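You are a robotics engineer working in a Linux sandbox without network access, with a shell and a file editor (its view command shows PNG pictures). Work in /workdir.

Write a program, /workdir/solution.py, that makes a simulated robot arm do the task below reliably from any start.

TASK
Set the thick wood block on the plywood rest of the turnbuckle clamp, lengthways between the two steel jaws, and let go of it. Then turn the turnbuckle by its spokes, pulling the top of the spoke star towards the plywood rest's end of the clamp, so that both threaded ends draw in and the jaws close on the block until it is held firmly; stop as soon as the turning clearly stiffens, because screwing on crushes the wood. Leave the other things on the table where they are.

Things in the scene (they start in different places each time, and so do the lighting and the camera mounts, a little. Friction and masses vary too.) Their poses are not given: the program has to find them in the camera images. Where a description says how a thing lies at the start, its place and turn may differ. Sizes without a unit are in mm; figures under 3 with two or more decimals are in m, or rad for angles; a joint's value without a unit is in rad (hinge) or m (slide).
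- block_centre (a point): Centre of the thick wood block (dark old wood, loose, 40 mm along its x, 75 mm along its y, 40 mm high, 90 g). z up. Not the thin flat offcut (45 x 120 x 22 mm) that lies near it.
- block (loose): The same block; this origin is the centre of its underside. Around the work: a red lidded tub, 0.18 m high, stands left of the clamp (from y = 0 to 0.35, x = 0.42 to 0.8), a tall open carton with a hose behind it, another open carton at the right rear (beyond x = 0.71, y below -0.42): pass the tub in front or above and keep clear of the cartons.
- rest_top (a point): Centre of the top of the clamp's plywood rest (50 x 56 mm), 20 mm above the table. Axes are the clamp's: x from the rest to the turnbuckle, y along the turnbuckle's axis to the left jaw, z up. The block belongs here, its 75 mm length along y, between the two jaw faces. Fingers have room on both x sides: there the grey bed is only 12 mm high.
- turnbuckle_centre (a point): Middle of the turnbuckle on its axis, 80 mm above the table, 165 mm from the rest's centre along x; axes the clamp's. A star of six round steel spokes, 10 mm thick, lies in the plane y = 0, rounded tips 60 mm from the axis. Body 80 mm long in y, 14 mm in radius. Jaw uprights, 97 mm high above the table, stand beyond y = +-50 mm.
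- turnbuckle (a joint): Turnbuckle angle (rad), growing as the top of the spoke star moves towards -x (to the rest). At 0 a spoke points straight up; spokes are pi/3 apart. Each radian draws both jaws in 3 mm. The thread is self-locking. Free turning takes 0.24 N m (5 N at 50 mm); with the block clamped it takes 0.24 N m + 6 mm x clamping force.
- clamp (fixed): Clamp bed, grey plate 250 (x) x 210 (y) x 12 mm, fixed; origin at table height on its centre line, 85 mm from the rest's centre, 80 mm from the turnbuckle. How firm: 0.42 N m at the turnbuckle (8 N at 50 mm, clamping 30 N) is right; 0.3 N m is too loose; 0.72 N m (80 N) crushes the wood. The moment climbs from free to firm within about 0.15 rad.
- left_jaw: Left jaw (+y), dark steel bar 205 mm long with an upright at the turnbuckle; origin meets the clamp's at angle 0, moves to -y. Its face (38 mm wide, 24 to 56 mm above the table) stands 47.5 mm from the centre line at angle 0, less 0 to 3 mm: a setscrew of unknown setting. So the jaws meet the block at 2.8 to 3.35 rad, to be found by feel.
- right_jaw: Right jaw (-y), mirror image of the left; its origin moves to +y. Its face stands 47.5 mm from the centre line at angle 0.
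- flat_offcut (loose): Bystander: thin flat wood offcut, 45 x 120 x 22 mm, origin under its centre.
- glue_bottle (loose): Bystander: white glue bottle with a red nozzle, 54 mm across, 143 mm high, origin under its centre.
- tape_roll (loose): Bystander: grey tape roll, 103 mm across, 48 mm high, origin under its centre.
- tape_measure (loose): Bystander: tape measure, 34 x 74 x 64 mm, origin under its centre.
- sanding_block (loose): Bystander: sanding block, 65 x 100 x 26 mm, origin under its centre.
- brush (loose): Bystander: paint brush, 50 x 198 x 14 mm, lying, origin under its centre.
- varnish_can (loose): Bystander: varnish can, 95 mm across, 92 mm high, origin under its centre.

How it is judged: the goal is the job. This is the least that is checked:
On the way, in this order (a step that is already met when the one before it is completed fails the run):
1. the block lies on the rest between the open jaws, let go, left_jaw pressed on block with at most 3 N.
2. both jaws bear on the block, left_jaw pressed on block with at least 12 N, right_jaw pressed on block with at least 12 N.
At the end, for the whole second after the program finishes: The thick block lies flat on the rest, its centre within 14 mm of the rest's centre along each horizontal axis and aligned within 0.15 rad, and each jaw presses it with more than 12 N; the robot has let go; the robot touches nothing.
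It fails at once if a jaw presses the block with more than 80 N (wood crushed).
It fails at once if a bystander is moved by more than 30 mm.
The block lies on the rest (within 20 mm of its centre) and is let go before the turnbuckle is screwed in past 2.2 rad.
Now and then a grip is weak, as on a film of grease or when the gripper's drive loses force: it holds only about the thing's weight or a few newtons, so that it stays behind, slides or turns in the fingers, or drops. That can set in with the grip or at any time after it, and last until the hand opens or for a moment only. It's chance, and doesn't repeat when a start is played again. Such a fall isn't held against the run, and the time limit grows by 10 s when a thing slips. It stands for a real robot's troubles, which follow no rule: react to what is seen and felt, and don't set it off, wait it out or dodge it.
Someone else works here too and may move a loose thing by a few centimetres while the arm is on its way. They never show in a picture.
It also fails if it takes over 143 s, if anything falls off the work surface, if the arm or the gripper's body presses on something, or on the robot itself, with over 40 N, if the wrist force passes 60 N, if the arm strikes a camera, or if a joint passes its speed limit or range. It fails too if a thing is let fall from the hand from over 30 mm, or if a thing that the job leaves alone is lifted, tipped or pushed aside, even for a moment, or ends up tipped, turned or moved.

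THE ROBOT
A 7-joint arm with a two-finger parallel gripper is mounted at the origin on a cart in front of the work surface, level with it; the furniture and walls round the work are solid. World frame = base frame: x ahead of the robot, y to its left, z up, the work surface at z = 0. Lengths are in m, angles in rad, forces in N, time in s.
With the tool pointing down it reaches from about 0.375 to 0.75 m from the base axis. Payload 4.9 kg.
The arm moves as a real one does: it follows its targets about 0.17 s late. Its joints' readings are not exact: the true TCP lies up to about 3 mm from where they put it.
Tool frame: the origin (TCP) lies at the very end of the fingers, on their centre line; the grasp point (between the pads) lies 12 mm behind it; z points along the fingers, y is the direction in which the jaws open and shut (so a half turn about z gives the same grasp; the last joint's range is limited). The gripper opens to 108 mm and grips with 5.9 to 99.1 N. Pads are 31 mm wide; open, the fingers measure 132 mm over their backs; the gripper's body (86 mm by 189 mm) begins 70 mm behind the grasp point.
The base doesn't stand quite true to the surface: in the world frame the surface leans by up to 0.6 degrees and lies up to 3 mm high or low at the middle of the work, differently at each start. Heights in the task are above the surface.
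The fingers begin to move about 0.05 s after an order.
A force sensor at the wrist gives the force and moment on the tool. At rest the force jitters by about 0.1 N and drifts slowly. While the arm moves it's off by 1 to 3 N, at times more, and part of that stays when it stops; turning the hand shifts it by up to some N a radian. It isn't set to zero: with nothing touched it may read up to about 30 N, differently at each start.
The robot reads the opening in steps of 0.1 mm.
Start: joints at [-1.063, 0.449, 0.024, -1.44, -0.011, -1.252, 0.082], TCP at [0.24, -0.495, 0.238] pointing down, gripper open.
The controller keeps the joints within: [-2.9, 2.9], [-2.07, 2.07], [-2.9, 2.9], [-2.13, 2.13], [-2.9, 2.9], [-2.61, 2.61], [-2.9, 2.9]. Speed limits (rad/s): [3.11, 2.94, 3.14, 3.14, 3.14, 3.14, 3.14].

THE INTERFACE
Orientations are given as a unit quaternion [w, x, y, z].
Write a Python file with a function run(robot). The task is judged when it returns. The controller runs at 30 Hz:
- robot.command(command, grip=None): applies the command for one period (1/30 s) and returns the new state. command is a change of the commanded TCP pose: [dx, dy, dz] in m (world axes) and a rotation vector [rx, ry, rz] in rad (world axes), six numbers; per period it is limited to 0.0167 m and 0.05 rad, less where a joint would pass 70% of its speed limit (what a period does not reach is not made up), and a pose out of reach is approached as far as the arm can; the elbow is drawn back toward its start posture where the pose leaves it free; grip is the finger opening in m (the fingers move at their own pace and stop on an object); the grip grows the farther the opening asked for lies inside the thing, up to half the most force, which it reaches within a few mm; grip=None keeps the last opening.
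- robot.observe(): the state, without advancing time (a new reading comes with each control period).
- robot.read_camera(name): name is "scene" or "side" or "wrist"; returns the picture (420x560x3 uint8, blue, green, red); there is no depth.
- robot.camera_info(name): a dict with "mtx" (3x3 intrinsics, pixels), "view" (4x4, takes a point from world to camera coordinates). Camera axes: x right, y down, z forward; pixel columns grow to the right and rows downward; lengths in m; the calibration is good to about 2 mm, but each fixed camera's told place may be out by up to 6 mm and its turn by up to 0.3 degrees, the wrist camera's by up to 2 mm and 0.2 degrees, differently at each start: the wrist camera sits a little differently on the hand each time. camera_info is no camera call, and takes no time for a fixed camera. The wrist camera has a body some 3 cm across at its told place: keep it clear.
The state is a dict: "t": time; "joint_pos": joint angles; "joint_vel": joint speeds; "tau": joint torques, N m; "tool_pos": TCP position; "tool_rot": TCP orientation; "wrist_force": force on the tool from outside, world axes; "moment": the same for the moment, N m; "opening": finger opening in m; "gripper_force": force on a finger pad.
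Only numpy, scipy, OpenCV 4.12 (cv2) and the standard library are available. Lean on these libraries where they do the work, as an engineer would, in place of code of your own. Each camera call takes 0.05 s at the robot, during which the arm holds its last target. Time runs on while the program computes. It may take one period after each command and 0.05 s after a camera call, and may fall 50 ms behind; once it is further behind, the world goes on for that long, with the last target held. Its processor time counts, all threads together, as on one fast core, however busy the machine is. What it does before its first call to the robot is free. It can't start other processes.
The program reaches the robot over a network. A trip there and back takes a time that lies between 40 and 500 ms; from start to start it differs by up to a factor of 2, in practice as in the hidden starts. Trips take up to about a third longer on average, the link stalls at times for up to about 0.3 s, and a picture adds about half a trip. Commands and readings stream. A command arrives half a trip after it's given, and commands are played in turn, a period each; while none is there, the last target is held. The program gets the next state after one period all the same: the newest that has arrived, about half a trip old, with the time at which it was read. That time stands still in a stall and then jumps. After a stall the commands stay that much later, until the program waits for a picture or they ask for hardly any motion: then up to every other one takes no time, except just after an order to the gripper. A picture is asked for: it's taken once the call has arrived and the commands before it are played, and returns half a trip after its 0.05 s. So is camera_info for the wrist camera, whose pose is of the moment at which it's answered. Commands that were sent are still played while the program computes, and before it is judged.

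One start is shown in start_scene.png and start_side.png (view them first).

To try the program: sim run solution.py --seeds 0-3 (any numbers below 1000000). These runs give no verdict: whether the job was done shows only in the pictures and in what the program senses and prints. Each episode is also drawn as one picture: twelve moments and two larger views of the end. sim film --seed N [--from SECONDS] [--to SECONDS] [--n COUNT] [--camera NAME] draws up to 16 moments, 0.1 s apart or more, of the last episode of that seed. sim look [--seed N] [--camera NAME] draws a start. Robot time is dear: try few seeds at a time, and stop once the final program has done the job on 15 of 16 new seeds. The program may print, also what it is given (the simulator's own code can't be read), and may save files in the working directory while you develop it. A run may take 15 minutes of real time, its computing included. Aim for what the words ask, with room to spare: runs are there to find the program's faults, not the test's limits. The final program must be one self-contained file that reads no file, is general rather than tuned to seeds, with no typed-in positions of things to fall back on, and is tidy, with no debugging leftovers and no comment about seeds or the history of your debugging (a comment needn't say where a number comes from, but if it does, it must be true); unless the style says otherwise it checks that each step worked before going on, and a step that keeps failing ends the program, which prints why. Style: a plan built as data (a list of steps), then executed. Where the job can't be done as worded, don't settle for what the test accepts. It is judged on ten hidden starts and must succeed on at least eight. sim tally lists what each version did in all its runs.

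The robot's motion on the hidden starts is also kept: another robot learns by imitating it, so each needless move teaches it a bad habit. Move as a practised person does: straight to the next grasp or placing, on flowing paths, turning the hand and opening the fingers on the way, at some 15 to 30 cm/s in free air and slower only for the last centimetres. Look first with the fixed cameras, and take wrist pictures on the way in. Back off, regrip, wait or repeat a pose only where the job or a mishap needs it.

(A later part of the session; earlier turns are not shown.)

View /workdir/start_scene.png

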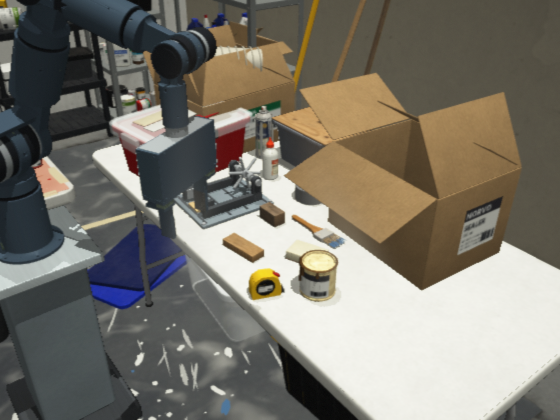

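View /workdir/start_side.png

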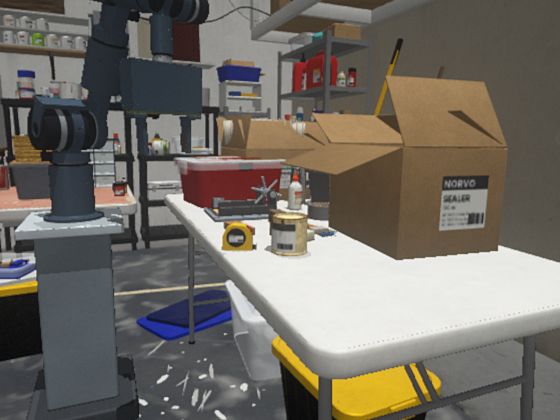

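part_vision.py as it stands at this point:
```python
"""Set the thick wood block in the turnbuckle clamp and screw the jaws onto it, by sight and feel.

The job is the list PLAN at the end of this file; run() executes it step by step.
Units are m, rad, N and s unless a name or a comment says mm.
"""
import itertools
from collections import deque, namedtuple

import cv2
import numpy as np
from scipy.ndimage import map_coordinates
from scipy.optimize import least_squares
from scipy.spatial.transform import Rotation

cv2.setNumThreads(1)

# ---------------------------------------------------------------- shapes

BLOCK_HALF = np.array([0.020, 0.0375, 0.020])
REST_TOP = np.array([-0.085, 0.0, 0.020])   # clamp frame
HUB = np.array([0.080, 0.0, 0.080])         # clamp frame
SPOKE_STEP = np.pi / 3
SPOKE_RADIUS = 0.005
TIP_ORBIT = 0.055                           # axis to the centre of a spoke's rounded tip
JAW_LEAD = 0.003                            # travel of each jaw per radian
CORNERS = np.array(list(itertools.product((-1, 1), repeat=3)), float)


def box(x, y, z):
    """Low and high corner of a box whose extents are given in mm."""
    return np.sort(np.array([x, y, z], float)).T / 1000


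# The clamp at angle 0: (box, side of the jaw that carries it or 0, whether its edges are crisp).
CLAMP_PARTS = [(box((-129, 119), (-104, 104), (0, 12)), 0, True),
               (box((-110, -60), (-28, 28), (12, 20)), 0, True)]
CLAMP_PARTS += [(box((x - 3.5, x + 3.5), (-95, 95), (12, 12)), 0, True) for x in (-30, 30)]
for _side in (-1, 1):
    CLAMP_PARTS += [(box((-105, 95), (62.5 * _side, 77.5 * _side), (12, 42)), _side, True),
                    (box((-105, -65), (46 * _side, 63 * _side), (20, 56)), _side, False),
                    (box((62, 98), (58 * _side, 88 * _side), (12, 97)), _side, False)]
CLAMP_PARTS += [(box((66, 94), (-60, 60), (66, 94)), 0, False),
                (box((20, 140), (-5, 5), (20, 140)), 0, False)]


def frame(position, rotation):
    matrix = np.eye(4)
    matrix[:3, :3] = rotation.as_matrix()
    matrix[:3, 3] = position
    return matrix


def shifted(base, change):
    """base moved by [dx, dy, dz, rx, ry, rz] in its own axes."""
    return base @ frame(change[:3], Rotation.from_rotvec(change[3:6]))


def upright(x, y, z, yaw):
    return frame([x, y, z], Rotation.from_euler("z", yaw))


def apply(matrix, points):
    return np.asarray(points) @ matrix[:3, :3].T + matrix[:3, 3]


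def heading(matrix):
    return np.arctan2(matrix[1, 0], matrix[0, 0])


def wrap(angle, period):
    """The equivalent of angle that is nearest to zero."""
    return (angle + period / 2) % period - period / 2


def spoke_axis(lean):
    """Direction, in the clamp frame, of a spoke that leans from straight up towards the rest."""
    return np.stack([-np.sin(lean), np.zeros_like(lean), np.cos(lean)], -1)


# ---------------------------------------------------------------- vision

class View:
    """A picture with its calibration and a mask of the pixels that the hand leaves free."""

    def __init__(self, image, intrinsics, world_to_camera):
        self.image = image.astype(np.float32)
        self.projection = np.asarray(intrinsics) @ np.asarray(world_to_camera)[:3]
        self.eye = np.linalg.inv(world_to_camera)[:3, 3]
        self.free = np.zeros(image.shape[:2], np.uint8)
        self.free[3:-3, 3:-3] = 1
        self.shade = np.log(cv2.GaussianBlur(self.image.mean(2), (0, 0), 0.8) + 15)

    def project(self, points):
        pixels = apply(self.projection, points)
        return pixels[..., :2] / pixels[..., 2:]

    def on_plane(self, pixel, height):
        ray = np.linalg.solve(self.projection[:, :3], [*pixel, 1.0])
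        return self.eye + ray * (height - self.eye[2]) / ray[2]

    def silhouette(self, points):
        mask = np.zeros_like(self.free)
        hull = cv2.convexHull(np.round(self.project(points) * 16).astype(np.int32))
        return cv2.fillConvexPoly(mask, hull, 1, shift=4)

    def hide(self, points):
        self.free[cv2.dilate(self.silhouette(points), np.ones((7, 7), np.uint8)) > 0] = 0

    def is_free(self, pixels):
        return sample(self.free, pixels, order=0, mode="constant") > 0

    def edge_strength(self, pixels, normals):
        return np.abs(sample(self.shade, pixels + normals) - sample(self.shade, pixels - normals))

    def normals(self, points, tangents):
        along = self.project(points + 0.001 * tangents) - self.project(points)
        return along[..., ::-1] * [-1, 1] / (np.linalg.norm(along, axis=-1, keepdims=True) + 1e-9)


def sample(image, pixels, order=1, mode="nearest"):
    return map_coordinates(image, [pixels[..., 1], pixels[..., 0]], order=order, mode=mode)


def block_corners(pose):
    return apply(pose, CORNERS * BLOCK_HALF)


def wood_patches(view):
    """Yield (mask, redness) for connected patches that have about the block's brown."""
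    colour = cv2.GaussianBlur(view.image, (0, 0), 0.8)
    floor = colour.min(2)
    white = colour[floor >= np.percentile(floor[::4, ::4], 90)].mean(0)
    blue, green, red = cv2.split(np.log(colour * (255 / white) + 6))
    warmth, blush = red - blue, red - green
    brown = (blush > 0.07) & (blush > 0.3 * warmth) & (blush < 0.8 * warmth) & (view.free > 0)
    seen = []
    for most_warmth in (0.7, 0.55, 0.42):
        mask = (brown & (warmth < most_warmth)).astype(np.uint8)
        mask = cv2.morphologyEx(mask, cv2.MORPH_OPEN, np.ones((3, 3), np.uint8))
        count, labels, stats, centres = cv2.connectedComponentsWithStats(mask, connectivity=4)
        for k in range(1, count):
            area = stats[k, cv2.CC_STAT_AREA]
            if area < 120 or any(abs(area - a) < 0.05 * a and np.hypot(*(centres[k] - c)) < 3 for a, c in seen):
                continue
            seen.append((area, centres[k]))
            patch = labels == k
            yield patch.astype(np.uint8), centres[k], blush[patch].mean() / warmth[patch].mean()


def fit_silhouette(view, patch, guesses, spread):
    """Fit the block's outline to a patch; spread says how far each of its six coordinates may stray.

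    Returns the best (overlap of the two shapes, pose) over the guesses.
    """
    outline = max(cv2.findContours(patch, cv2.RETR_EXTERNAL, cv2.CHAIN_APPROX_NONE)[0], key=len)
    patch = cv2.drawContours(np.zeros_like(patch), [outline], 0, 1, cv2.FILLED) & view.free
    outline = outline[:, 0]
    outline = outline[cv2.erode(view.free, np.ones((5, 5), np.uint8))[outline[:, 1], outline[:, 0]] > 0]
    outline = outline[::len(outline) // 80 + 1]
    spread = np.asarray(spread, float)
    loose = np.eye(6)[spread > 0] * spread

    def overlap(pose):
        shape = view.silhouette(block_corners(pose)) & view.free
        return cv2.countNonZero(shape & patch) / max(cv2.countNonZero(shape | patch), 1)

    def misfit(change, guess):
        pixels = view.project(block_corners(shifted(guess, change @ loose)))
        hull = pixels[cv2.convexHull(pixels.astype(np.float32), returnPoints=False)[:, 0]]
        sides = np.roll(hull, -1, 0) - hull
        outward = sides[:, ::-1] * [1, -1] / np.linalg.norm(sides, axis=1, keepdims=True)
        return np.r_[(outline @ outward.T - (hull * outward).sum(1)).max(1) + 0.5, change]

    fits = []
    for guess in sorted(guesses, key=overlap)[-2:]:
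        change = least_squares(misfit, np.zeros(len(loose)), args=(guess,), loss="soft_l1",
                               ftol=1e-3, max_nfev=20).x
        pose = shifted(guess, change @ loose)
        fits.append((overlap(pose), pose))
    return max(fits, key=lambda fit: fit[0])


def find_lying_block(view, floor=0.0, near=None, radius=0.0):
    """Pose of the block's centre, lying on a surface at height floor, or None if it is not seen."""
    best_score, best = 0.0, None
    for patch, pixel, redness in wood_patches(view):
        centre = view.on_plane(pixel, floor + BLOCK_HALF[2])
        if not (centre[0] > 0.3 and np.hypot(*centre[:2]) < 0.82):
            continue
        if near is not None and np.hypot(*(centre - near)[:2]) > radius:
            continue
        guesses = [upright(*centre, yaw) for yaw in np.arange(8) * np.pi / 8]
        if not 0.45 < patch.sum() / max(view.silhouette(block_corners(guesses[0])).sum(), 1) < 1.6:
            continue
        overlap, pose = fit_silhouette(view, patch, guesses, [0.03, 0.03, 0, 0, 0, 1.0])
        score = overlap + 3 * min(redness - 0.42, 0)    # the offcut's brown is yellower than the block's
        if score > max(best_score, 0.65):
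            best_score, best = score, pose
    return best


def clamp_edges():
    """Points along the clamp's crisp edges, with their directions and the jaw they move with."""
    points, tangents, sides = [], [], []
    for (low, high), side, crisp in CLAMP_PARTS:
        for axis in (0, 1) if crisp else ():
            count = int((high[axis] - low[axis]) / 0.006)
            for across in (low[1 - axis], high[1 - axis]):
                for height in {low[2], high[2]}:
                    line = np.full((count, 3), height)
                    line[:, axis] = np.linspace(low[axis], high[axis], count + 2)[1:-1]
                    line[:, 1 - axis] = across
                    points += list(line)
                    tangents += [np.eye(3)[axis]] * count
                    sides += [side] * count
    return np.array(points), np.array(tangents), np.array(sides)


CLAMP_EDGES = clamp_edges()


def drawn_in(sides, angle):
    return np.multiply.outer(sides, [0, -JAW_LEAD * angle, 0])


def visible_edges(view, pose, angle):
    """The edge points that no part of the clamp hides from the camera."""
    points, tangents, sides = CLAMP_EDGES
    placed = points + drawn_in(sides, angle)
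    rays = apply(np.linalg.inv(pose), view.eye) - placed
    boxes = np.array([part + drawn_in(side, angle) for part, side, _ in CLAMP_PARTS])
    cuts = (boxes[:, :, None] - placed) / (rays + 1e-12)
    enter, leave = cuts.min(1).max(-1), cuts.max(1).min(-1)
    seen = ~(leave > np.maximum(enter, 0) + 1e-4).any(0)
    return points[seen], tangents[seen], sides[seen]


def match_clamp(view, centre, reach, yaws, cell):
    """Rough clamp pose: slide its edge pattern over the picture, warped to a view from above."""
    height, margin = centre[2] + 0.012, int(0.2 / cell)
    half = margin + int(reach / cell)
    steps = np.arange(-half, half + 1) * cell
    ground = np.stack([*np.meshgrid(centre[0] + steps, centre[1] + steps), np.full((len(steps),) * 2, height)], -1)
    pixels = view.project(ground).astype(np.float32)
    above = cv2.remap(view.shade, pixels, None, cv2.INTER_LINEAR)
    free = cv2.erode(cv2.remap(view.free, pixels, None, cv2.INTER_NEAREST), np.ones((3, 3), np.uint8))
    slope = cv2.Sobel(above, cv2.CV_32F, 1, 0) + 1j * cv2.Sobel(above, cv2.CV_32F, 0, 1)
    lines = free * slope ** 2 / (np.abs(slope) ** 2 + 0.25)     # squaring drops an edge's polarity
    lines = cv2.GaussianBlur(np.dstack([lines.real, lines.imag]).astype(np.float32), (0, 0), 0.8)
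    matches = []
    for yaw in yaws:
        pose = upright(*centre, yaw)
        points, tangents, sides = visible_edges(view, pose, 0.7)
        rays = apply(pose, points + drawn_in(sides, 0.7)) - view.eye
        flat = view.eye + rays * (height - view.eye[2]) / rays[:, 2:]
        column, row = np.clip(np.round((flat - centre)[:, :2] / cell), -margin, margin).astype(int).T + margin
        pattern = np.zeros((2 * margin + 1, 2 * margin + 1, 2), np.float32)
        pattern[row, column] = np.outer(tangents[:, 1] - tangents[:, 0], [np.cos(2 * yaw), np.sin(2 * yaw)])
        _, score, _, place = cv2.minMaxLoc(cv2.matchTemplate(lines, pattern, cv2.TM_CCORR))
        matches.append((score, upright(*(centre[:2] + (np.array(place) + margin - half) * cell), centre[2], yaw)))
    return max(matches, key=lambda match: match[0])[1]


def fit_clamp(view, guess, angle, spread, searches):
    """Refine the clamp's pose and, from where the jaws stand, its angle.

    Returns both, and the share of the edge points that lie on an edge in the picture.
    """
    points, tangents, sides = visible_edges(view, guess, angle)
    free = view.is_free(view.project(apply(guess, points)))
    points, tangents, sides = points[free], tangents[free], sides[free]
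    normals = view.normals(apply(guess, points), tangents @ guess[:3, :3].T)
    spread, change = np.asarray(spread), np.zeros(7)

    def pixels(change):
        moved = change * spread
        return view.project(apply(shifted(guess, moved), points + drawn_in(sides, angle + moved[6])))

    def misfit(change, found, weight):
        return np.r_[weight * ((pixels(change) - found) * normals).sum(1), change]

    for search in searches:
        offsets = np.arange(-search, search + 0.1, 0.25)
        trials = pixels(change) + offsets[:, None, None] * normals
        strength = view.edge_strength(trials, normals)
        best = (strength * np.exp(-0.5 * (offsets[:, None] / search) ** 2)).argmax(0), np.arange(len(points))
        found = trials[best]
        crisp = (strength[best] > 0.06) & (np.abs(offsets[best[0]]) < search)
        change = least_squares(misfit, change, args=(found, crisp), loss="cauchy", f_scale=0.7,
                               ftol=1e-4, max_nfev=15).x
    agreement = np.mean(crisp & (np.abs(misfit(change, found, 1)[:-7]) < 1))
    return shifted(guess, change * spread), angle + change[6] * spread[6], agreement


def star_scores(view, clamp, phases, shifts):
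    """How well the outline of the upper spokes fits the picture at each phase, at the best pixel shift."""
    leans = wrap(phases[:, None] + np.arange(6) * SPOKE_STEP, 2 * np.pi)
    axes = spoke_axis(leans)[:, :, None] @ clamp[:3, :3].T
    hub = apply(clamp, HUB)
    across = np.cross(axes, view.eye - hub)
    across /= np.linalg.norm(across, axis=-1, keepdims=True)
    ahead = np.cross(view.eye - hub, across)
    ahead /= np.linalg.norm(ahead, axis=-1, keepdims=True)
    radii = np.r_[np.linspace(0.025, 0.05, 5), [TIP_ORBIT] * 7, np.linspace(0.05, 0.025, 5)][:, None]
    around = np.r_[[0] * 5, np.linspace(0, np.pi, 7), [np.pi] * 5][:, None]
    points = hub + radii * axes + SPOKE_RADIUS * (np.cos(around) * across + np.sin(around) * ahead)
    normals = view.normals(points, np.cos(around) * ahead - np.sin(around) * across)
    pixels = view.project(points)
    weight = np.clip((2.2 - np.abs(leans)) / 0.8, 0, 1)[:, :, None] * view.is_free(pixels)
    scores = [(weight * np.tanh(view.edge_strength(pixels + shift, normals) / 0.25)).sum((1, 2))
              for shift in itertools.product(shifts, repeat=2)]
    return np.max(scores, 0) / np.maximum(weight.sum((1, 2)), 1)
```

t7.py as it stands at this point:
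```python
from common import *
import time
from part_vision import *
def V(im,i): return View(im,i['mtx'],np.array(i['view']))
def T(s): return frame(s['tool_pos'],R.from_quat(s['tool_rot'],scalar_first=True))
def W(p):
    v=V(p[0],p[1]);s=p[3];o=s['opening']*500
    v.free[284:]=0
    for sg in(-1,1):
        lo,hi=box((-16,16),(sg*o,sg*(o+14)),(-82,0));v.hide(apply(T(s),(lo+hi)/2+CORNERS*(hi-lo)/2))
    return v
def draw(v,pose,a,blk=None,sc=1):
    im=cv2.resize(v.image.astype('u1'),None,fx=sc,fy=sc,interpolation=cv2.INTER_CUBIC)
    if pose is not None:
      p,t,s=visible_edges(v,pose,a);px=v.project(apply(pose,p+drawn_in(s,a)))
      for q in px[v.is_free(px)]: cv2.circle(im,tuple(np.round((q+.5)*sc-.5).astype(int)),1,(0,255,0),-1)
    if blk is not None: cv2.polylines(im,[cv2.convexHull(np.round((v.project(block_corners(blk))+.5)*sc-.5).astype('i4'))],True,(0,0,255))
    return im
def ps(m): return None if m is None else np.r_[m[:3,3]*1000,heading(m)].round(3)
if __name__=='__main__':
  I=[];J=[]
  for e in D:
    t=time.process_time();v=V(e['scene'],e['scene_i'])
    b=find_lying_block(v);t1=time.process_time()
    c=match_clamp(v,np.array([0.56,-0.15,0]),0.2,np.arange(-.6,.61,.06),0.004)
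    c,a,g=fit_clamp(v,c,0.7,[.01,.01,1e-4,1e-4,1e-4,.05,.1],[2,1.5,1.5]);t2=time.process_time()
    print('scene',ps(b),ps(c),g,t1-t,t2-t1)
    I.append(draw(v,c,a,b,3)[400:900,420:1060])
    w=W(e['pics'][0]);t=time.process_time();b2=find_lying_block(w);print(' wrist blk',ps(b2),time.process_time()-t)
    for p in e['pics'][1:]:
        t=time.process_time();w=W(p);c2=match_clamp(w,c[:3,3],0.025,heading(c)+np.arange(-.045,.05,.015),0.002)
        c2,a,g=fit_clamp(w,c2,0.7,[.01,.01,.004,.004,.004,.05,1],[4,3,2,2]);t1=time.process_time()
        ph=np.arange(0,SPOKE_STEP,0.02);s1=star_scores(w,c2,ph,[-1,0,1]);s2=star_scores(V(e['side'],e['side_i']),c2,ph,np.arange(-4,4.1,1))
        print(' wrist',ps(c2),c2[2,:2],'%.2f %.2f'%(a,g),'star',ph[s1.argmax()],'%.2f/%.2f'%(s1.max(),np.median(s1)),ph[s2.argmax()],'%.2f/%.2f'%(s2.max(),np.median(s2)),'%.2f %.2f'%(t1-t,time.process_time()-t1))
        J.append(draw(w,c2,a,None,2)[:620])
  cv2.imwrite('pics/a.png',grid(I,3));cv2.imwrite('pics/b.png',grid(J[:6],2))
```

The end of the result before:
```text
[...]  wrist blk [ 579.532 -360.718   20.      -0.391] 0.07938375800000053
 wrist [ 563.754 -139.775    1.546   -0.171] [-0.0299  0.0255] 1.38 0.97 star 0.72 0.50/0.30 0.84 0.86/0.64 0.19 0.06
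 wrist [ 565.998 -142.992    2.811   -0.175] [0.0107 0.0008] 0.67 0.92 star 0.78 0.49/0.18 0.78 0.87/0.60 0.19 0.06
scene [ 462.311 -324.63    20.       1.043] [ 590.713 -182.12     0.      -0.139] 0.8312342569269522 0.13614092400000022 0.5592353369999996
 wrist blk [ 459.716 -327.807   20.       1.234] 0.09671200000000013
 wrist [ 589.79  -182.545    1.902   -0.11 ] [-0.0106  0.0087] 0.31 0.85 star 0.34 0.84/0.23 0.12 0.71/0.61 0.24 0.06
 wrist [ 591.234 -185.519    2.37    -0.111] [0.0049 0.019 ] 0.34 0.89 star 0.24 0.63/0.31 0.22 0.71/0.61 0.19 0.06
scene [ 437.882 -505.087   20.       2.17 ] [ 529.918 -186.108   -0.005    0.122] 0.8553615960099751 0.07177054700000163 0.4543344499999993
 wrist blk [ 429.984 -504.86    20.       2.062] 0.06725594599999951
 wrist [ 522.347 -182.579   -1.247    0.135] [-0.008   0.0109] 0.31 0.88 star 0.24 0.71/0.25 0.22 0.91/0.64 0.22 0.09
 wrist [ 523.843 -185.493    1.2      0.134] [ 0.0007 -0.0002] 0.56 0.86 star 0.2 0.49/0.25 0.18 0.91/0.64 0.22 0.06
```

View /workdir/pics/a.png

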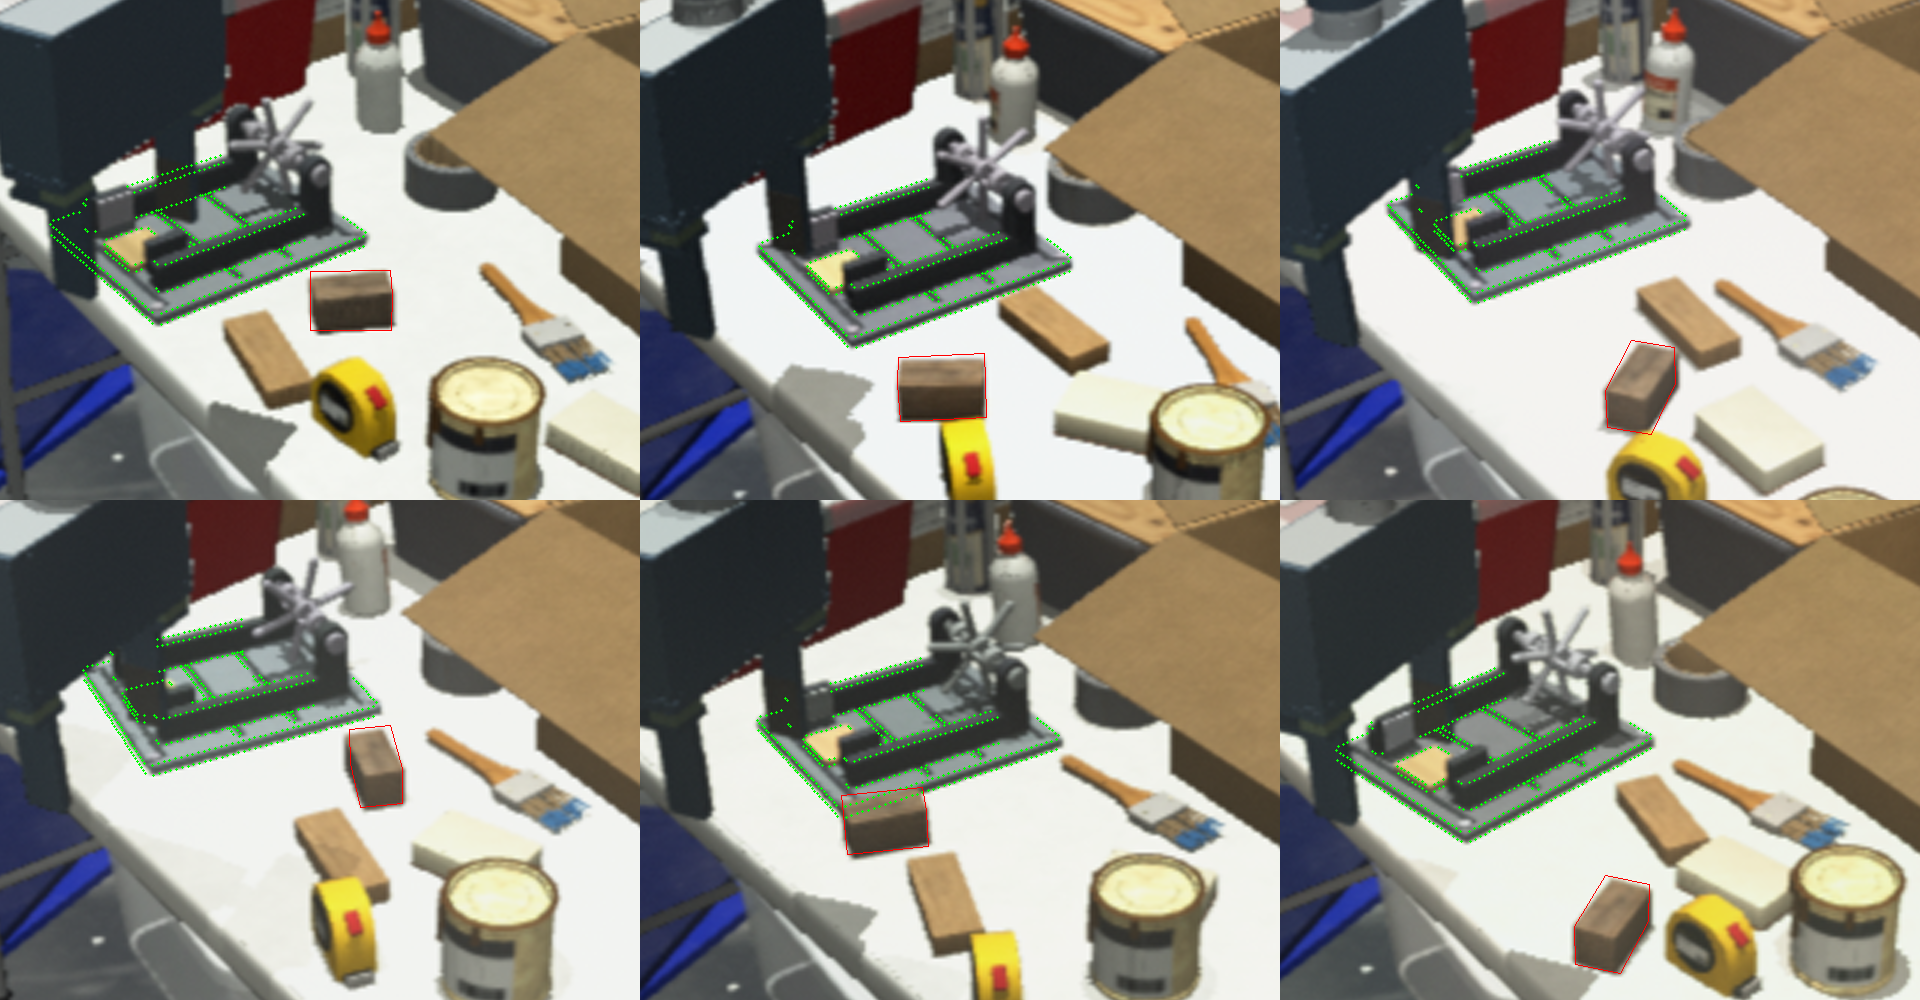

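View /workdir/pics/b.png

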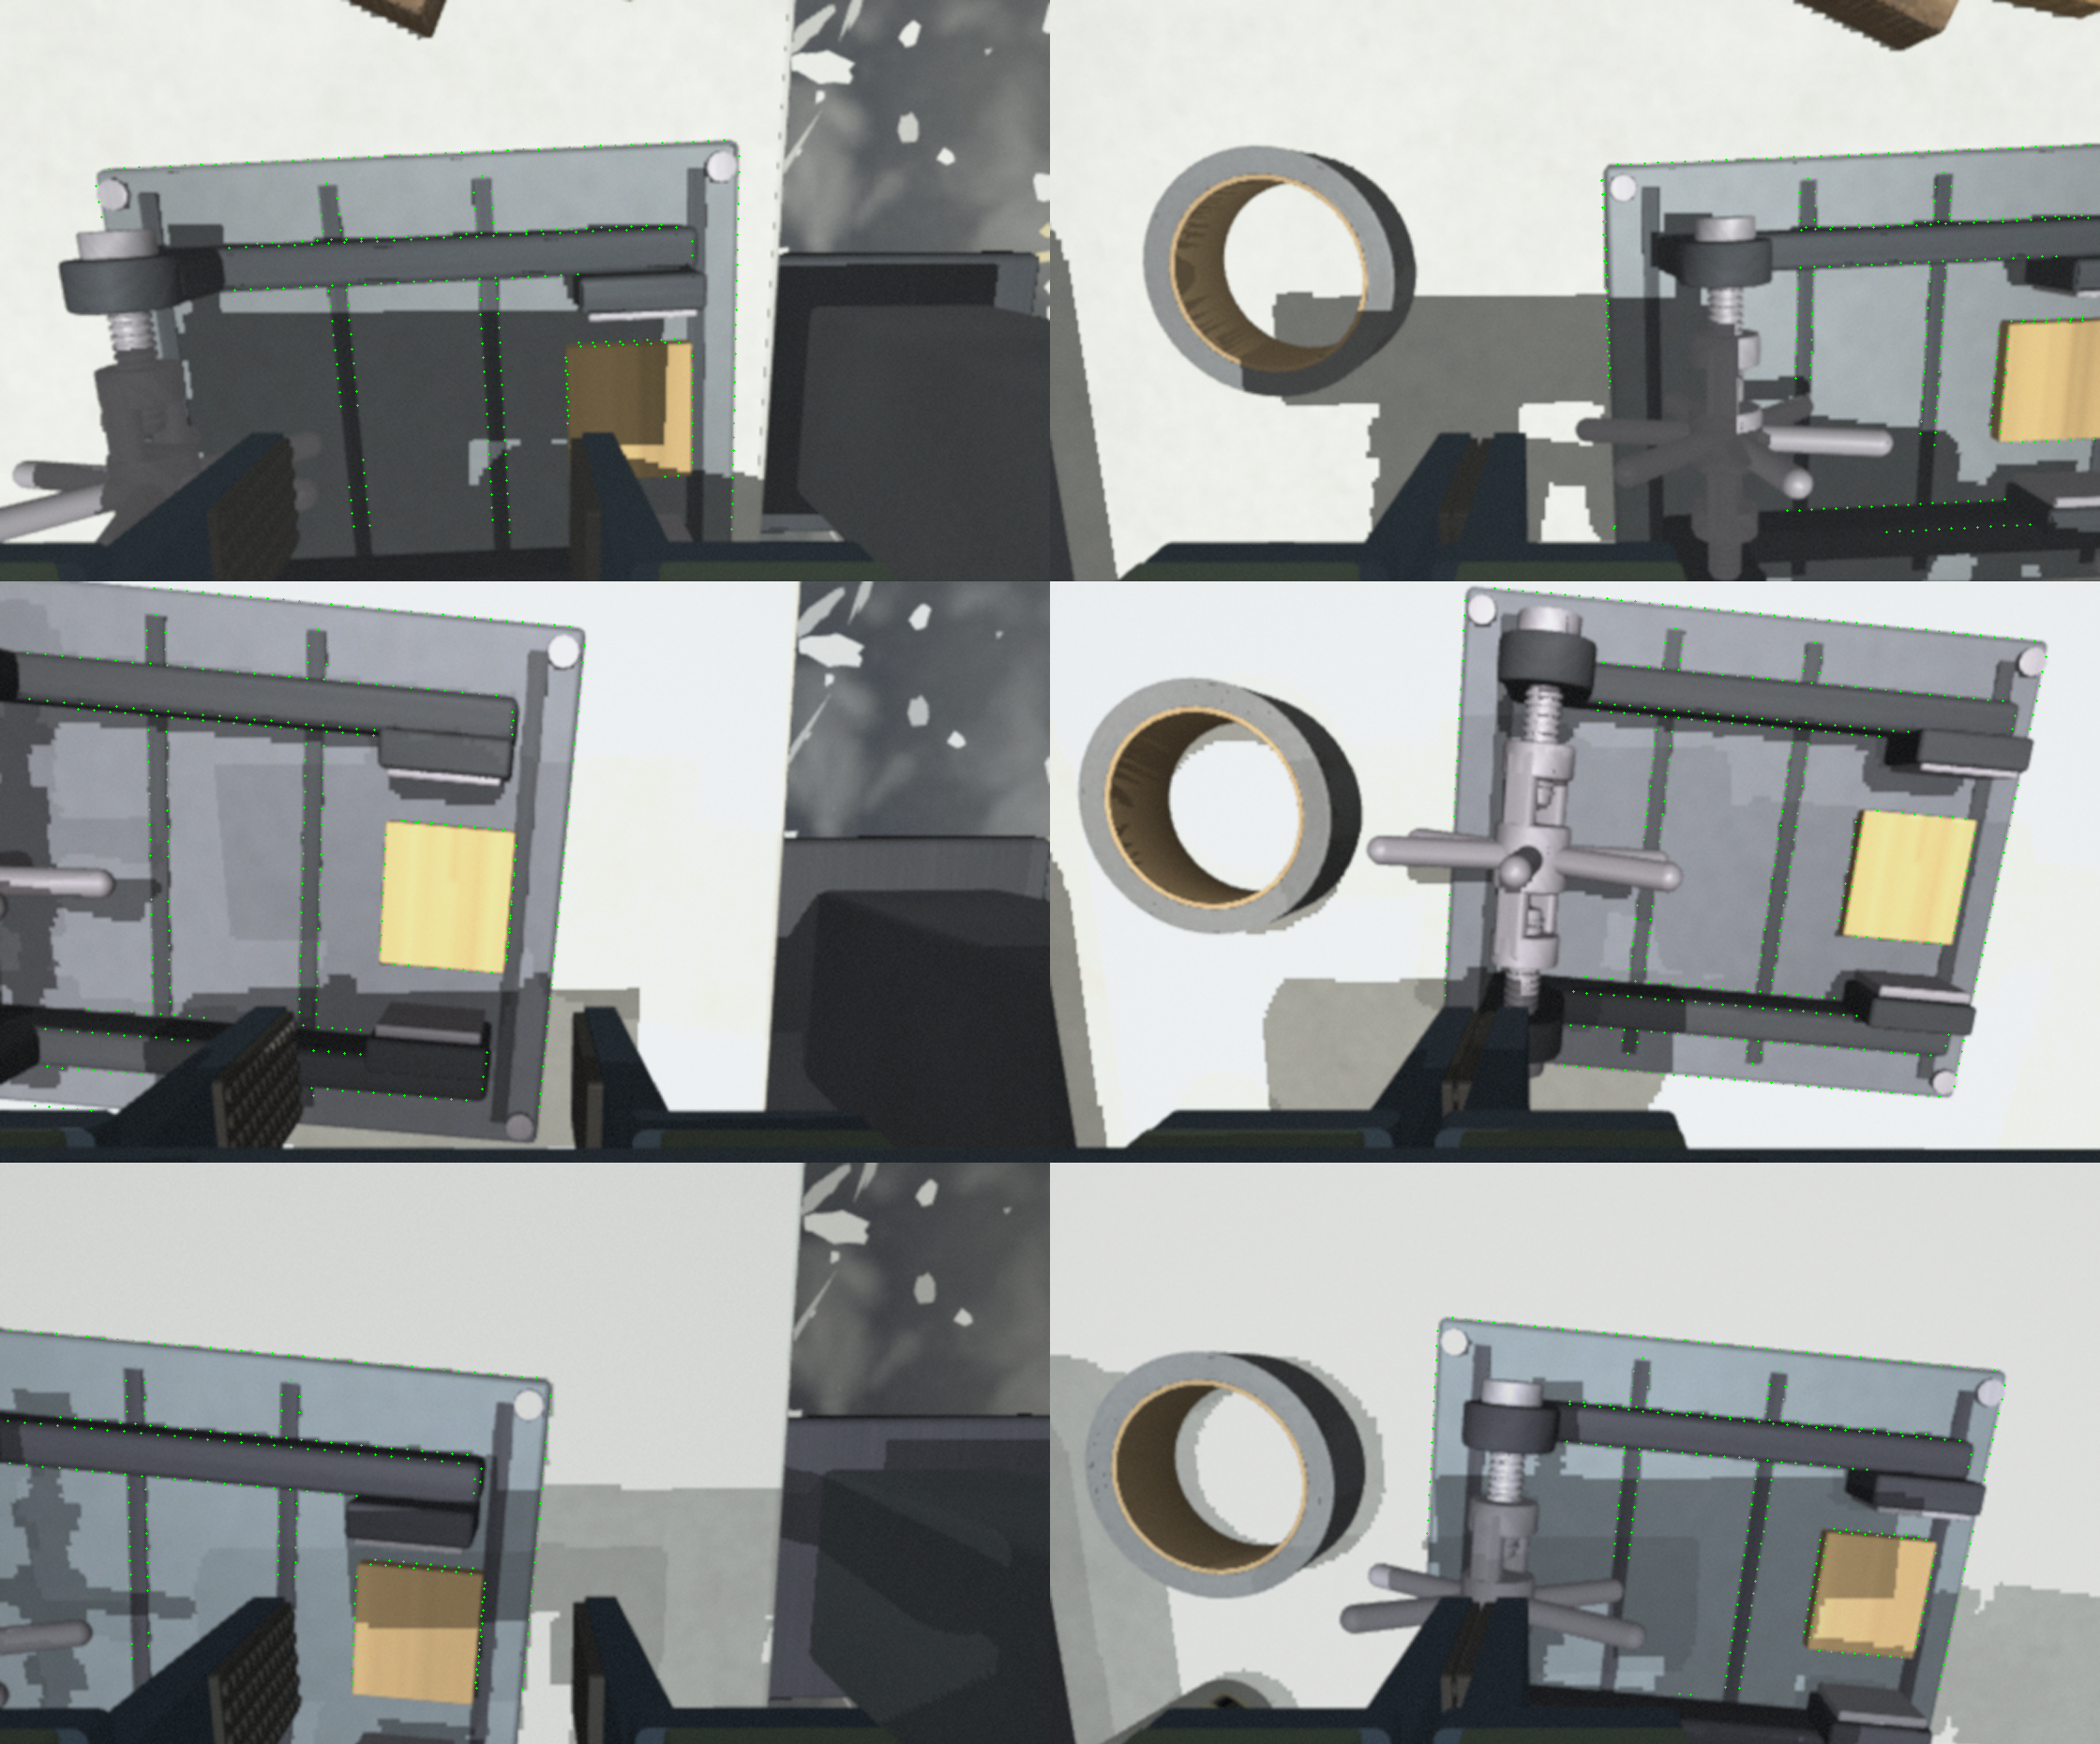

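```bash
cd /workdir; cat > t8.py <<'E'
from t7 import *
import part_vision as pv, sys
from scipy.sparse import lil_matrix
names=dict(bx0=-129,bx1=119,by=104,s0=-112,s1=-30,s2=30,s3=100,sw=3.5,bi=62.5,bo=77.5,bz=42,be=-105,k1=0,ef=0)
def parts(q):
    P=[(box((q['bx0'],q['bx1']),(-q['by'],q['by']),(0,12)),0,True),(box((-110,-60),(-28,28),(12,20)),0,True)]
    P+=[(box((q[k]-q['sw'],q[k]+q['sw']),(-95,95),(12,12)),0,True) for k in('s0','s1','s2','s3')]
    for s in(-1,1): P+=[(box((q['be'],95),(q['bi']*s,q['bo']*s),(12,q['bz'])),s,True),(box((-105,-65),(46*s,63*s),(20,56)),s,False),(box((62,98),(58*s,88*s),(12,97)),s,False)]
    return P+[(box((66,94),(-60,60),(66,94)),0,False),(box((20,140),(-5,5),(20,140)),0,False)]
def edges(P):
    pts=[];T_=[];S=[]
    for (low,high),side,crisp in P:
        for axis in (0,1) if crisp else ():
            n=30 if high[axis]-low[axis]>.1 else 8 if high[axis]-low[axis]>.03 else 0
            for ac in(low[1-axis],high[1-axis]):
                for h in ([low[2],high[2]] if high[2]-low[2]>1e-4 else [low[2]]):
                    l=np.full((n,3),h);l[:,axis]=np.linspace(low[axis],high[axis],n+2)[1:-1];l[:,1-axis]=ac
                    pts.append(l);T_+=[np.eye(3)[axis]]*n;S+=[side]*n
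    return np.vstack(pts),np.array(T_),np.array(S)
ang=[1.25,1.05,1.10,.78,.23,.2]
obs=[]
for e,a in zip(D,ang):
    v=V(e['scene'],e['scene_i']);c=match_clamp(v,np.array([0.56,-0.15,0]),0.2,np.arange(-.6,.61,.06),0.004)
    c,_,g=fit_clamp(v,c,0.7,[.01,.01,1e-4,1e-4,1e-4,.05,.1],[2,1.5,1.5])
    for p in e['pics'][1:]:
        w=W(p);c2=match_clamp(w,c[:3,3],0.025,heading(c)+np.arange(-.045,.05,.015),0.002)
        c2,_,g=fit_clamp(w,c2,a,[.01,.01,.004,.001,.001,.05,.01],[4,3,2,2]);obs.append([w,c2,a])
keys=list(names);nk=len(keys);x=np.r_[[names[k] for k in keys],np.zeros(6*len(obs))].astype(float)
sp=np.array([.01,.01,.004,.003,.003,.05])
def pix(x,j,E):
    w,c,a=obs[j];px=w.project(apply(shifted(c,x[nk+6*j:nk+6*j+6]*sp),E[0]+drawn_in(E[2],a)))
    n=(px-[278.9,207])/415;return px+415*n*(x[nk-2]*.01*(n**2).sum(1,keepdims=True))
for it,search in enumerate([3,3,2,2,2]):
    P=parts(dict(zip(keys,x)));E=edges(P);pv.CLAMP_PARTS[:]=P;F=[]
    for j,(w,c,a) in enumerate(obs):
        pv.CLAMP_EDGES=(E[0],np.arange(len(E[0])),E[2]);idx=visible_edges(w,c,a)[1]
        px=pix(x,j,E);idx=idx[w.is_free(px[idx])];nr=w.normals(apply(c,E[0][idx]),E[1][idx]@c[:3,:3].T)
        o=np.arange(-search,search+.1,.1);tr=px[idx]+o[:,None,None]*nr;st=w.edge_strength(tr,nr);b=(st*np.exp(-.5*(o[:,None]/search/2)**2)).argmax(0);ar=np.arange(len(idx))
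        ok=(st[b,ar]>.06)&(abs(o[b])<search-.05);F.append((idx[ok],tr[b,ar][ok],nr[ok]))
    def res(x):
        E=edges(parts(dict(zip(keys,x))))
        return np.r_[np.concatenate([((pix(x,j,E)[i]-f)*n).sum(1) for j,(i,f,n) in enumerate(F)]),2*x[nk:],x[nk-1]]
    r=least_squares(res,x,loss='soft_l1',f_scale=.5,max_nfev=25);x=r.x
    print({k:round(float(v),2) for k,v in zip(keys,x)},np.median(abs(r.fun)),len(r.fun))
for j,(w,c,a) in enumerate(obs): m=shifted(c,x[nk+6*j:nk+6*j+6]*sp);print(ps(m),m[2,:2])
E
python3 t8.py
```

```text
Traceback (most recent call last):
  File "/workdir/t8.py", line 43, in <module>
    r=least_squares(res,x,loss='soft_l1',f_scale=.5,max_nfev=25);x=r.x
  File "/workdir/t8.py", line 42, in res
    return np.r_[np.concatenate([((pix(x,j,E)[i]-f)*n).sum(1) for j,(i,f,n) in enumerate(F)]),2*x[nk:],x[nk-1]]
                                   ~~~~~~~~~~^^^
IndexError: index 640 is out of bounds for axis 0 with size 608
```

```bash
cd /workdir; sed -i "s/if high\[2\]-low\[2\]>1e-4 else/if high[2]-low[2]!=0 else/; s/n=30 if high\[axis\]-low\[axis\]>.1 else 8 if high\[axis\]-low\[axis\]>.03 else 0/n=30 if high[axis]-low[axis]>.1 else 8 if high[axis]-low[axis]>.045 else 3 if side else 0/; s/2\*x\[nk:\],x\[nk-1\]\]/2*x[nk:],x[nk-1],.1*(x[:nk-2]-np.array([names[k] for k in keys[:-2]]))]/" t8.py; python3 t8.py
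```

```text
{'bx0': -129.69, 'bx1': 120.55, 'by': 105.64, 's0': -112.96, 's1': -29.75, 's2': 30.52, 's3': 100.6, 'sw': 3.63, 'bi': 63.04, 'bo': 79.1, 'bz': 37.98, 'be': -107.21, 'k1': -0.4, 'ef': -0.0} 0.3963320147602982 3611
{'bx0': -129.7, 'bx1': 120.56, 'by': 105.78, 's0': -113.0, 's1': -29.74, 's2': 30.49, 's3': 100.58, 'sw': 3.64, 'bi': 62.96, 'bo': 79.33, 'bz': 37.27, 'be': -107.91, 'k1': -0.4, 'ef': -0.0} 0.40836105708901377 3644
{'bx0': -129.69, 'bx1': 120.36, 'by': 105.67, 's0': -113.12, 's1': -29.79, 's2': 30.4, 's3': 100.44, 'sw': 3.64, 'bi': 62.99, 'bo': 79.36, 'bz': 36.91, 'be': -108.07, 'k1': -0.36, 'ef': 0.0} 0.3654817501786032 3548
{'bx0': -129.7, 'bx1': 120.38, 'by': 105.66, 's0': -113.14, 's1': -29.79, 's2': 30.42, 's3': 100.44, 'sw': 3.65, 'bi': 63.04, 'bo': 79.41, 'bz': 36.74, 'be': -108.09, 'k1': -0.35, 'ef': -0.0} 0.36335017098095973 3540
{'bx0': -129.69, 'bx1': 120.39, 'by': 105.65, 's0': -113.14, 's1': -29.78, 's2': 30.43, 's3': 100.45, 'sw': 3.65, 'bi': 63.07, 'bo': 79.42, 'bz': 36.74, 'be': -108.21, 'k1': -0.33, 'ef': 0.0} 0.38014226070200374 3576
[ 497.893 -153.896   -5.964    0.046] [0.0005 0.0005]
[ 498.269 -157.039   -3.324    0.045] [0.0012 0.0002]
[ 571.554 -204.341   -4.762   -0.084] [-0.      0.0178]
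[ 570.923 -207.622   -3.664   -0.086] [-0.0001  0.0099]
[ 583.605 -142.387    2.28    -0.088] [-0.0324  0.0214]
[ 584.354 -145.522    2.428   -0.09 ] [-0.0004 -0.    ]
[ 564.874 -138.278   -1.593   -0.174] [-0.0009  0.0263]
[ 564.936 -141.259   -0.554   -0.173] [ 0.0011 -0.0001]
[ 590.879 -181.106   -0.549   -0.11 ] [-0.0001  0.001 ]
[ 590.482 -184.217   -0.275   -0.109] [0.0008 0.0131]
[ 522.461 -181.477   -3.453    0.137] [-0.0002  0.0007]
[ 522.444 -184.482   -1.091    0.136] [-0.0003  0.0005]
```

```bash
cd /workdir; python3 - <<'E'
s=open('part_vision.py').read()
s=s.replace("box((-129, 119), (-104, 104), (0, 12))","box((-130, 120), (-105, 105), (0, 12))")
s=s.replace("for x in (-30, 30)]","for x in (-113, -30, 30, 100)]")
s=s.replace("box((-105, 95), (62.5 * _side, 77.5 * _side), (12, 42))","box((-108, 97), (63 * _side, 79.3 * _side), (12, 37))")
s=s.replace("""        change = least_squares(misfit, change, args=(found, crisp), loss="cauchy", f_scale=0.7,
                               ftol=1e-4, max_nfev=15).x
""","""        for scale in (search / 2, 0.7):
            weight = crisp / np.sqrt(1 + (misfit(change, found, 1)[:-7] / scale) ** 2)
            change = least_squares(misfit, change, args=(found, weight), method="lm", max_nfev=16).x
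""")
s=s.replace("""    matches = []
    for yaw in yaws:
        pose = upright(*centre, yaw)
        points, tangents, sides = visible_edges(view, pose, 0.7)
        rays = apply(pose, points + drawn_in(sides, 0.7)) - view.eye
""","""    points, tangents, sides = visible_edges(view, upright(*centre, np.mean(yaws)), angle)
    matches = []
    for yaw in yaws:
        rays = apply(upright(*centre, yaw), points + drawn_in(sides, angle)) - view.eye
""").replace("def match_clamp(view, centre, reach, yaws, cell)","def match_clamp(view, centre, reach, yaws, angle, cell)")
open('part_vision.py','w').write(s)
s=open('t7.py').read()
s=s.replace(",0.004)",",0.7,0.004)").replace(",0.002)",",0.7,0.002)").replace(".004,.004,.004,.05,1]",".003,.002,.002,.05,1]")
open('t7.py','w').write(s)
E
python3 t7.py
```

```text
scene [ 526.128 -362.446   20.       0.991] [ 493.531 -161.204   -0.001    0.047] 0.7525987525987526 0.08610830999999997 0.375648384
 wrist blk [ 514.803 -336.864   20.       1.184] 0.07121617399999991
 wrist [ 498.116 -154.601   -5.345    0.047] [0.0006 0.0012] 1.50 0.91 star 0.22 0.61/0.24 0.2 0.92/0.69 0.23 0.09
 wrist [ 499.123 -157.337   -1.902    0.044] [0.001  0.0008] 1.26 0.92 star 0.24 0.61/0.22 0.22 0.92/0.67 0.17 0.06
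scene [ 447.779 -424.369   20.       0.957] [ 569.929 -204.113   -0.      -0.115] 0.8784067085953878 0.07142997000000006 0.37307532499999985
 wrist blk [ 445.181 -426.131   20.       0.905] 0.07207416200000027
 wrist [ 571.496 -204.836   -4.075   -0.086] [0.0007 0.0021] 1.01 0.93 star 0.2 0.54/0.34 1.0 0.92/0.71 0.18 0.06
 wrist [ 571.319 -207.792   -3.667   -0.086] [0.0002 0.0012] 0.97 0.93 star 0.98 0.46/0.34 1.02 0.91/0.70 0.21 0.06
scene [ 484.333 -454.566   20.       2.201] [ 591.047 -129.662    0.003   -0.113] 0.8710359408033826 0.06987689500000016 0.45045224699999986
 wrist blk [ 475.578 -465.705   20.       2.083] 0.06741359800000035
 wrist [ 584.202 -143.202    1.015   -0.09 ] [-0.0005  0.0009] 1.72 0.97 star 0.08 0.80/0.19 0.0 0.78/0.67 0.17 0.06
 wrist [ 584.54  -146.337    2.648   -0.09 ] [-0.     0.001] 1.42 0.95 star 0.08 0.62/0.19 1.02 0.78/0.66 0.18 0.06
scene [ 581.225 -354.995   20.       2.636] [ 560.653 -131.83     0.002   -0.196] 0.8824786324786325 0.07861833299999965 0.3871893100000001
 wrist blk [ 579.532 -360.718   20.      -0.391] 0.07559072200000028
 wrist [ 564.848 -138.979   -2.001   -0.174] [-0.0011  0.0011] 1.60 0.95 star 0.74 0.66/0.30 0.78 0.84/0.64 0.18 0.06
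 wrist [ 565.275 -142.012   -0.27    -0.174] [0.0011 0.0002] 1.02 0.89 star 0.78 0.48/0.19 0.8 0.86/0.63 0.18 0.06
scene [ 462.311 -324.63    20.       1.043] [ 592.027 -180.144    0.004   -0.134] 0.8122362869198312 0.0907881960000001 0.37806731900000035
 wrist blk [ 459.716 -327.807   20.       1.234] 0.056679298999999794
 wrist [ 590.736 -181.639    0.352   -0.109] [0.0004 0.0006] 0.39 0.94 star 0.36 0.62/0.24 0.24 0.71/0.62 0.17 0.06
 wrist [ 590.87  -184.65     0.452   -0.109] [0.0008 0.0003] 0.30 0.92 star 0.24 0.47/0.29 0.26 0.71/0.61 0.17 0.06
scene [ 437.882 -505.087   20.       2.17 ] [ 530.847 -184.017   -0.       0.123] 0.8556701030927835 0.06591089900000036 0.37309367000000027
 wrist blk [ 429.984 -504.86    20.       2.062] 0.060591536000000445
 wrist [ 522.586 -181.7     -2.541    0.137] [ 0.0004 -0.0003] 0.25 0.97 star 0.16 0.54/0.30 0.2 0.92/0.64 0.18 0.06
 wrist [ 522.949 -184.742   -0.622    0.135] [ 0.0003 -0.0009] 0.21 0.90 star 0.2 0.46/0.24 0.16 0.90/0.65 0.18 0.06
```

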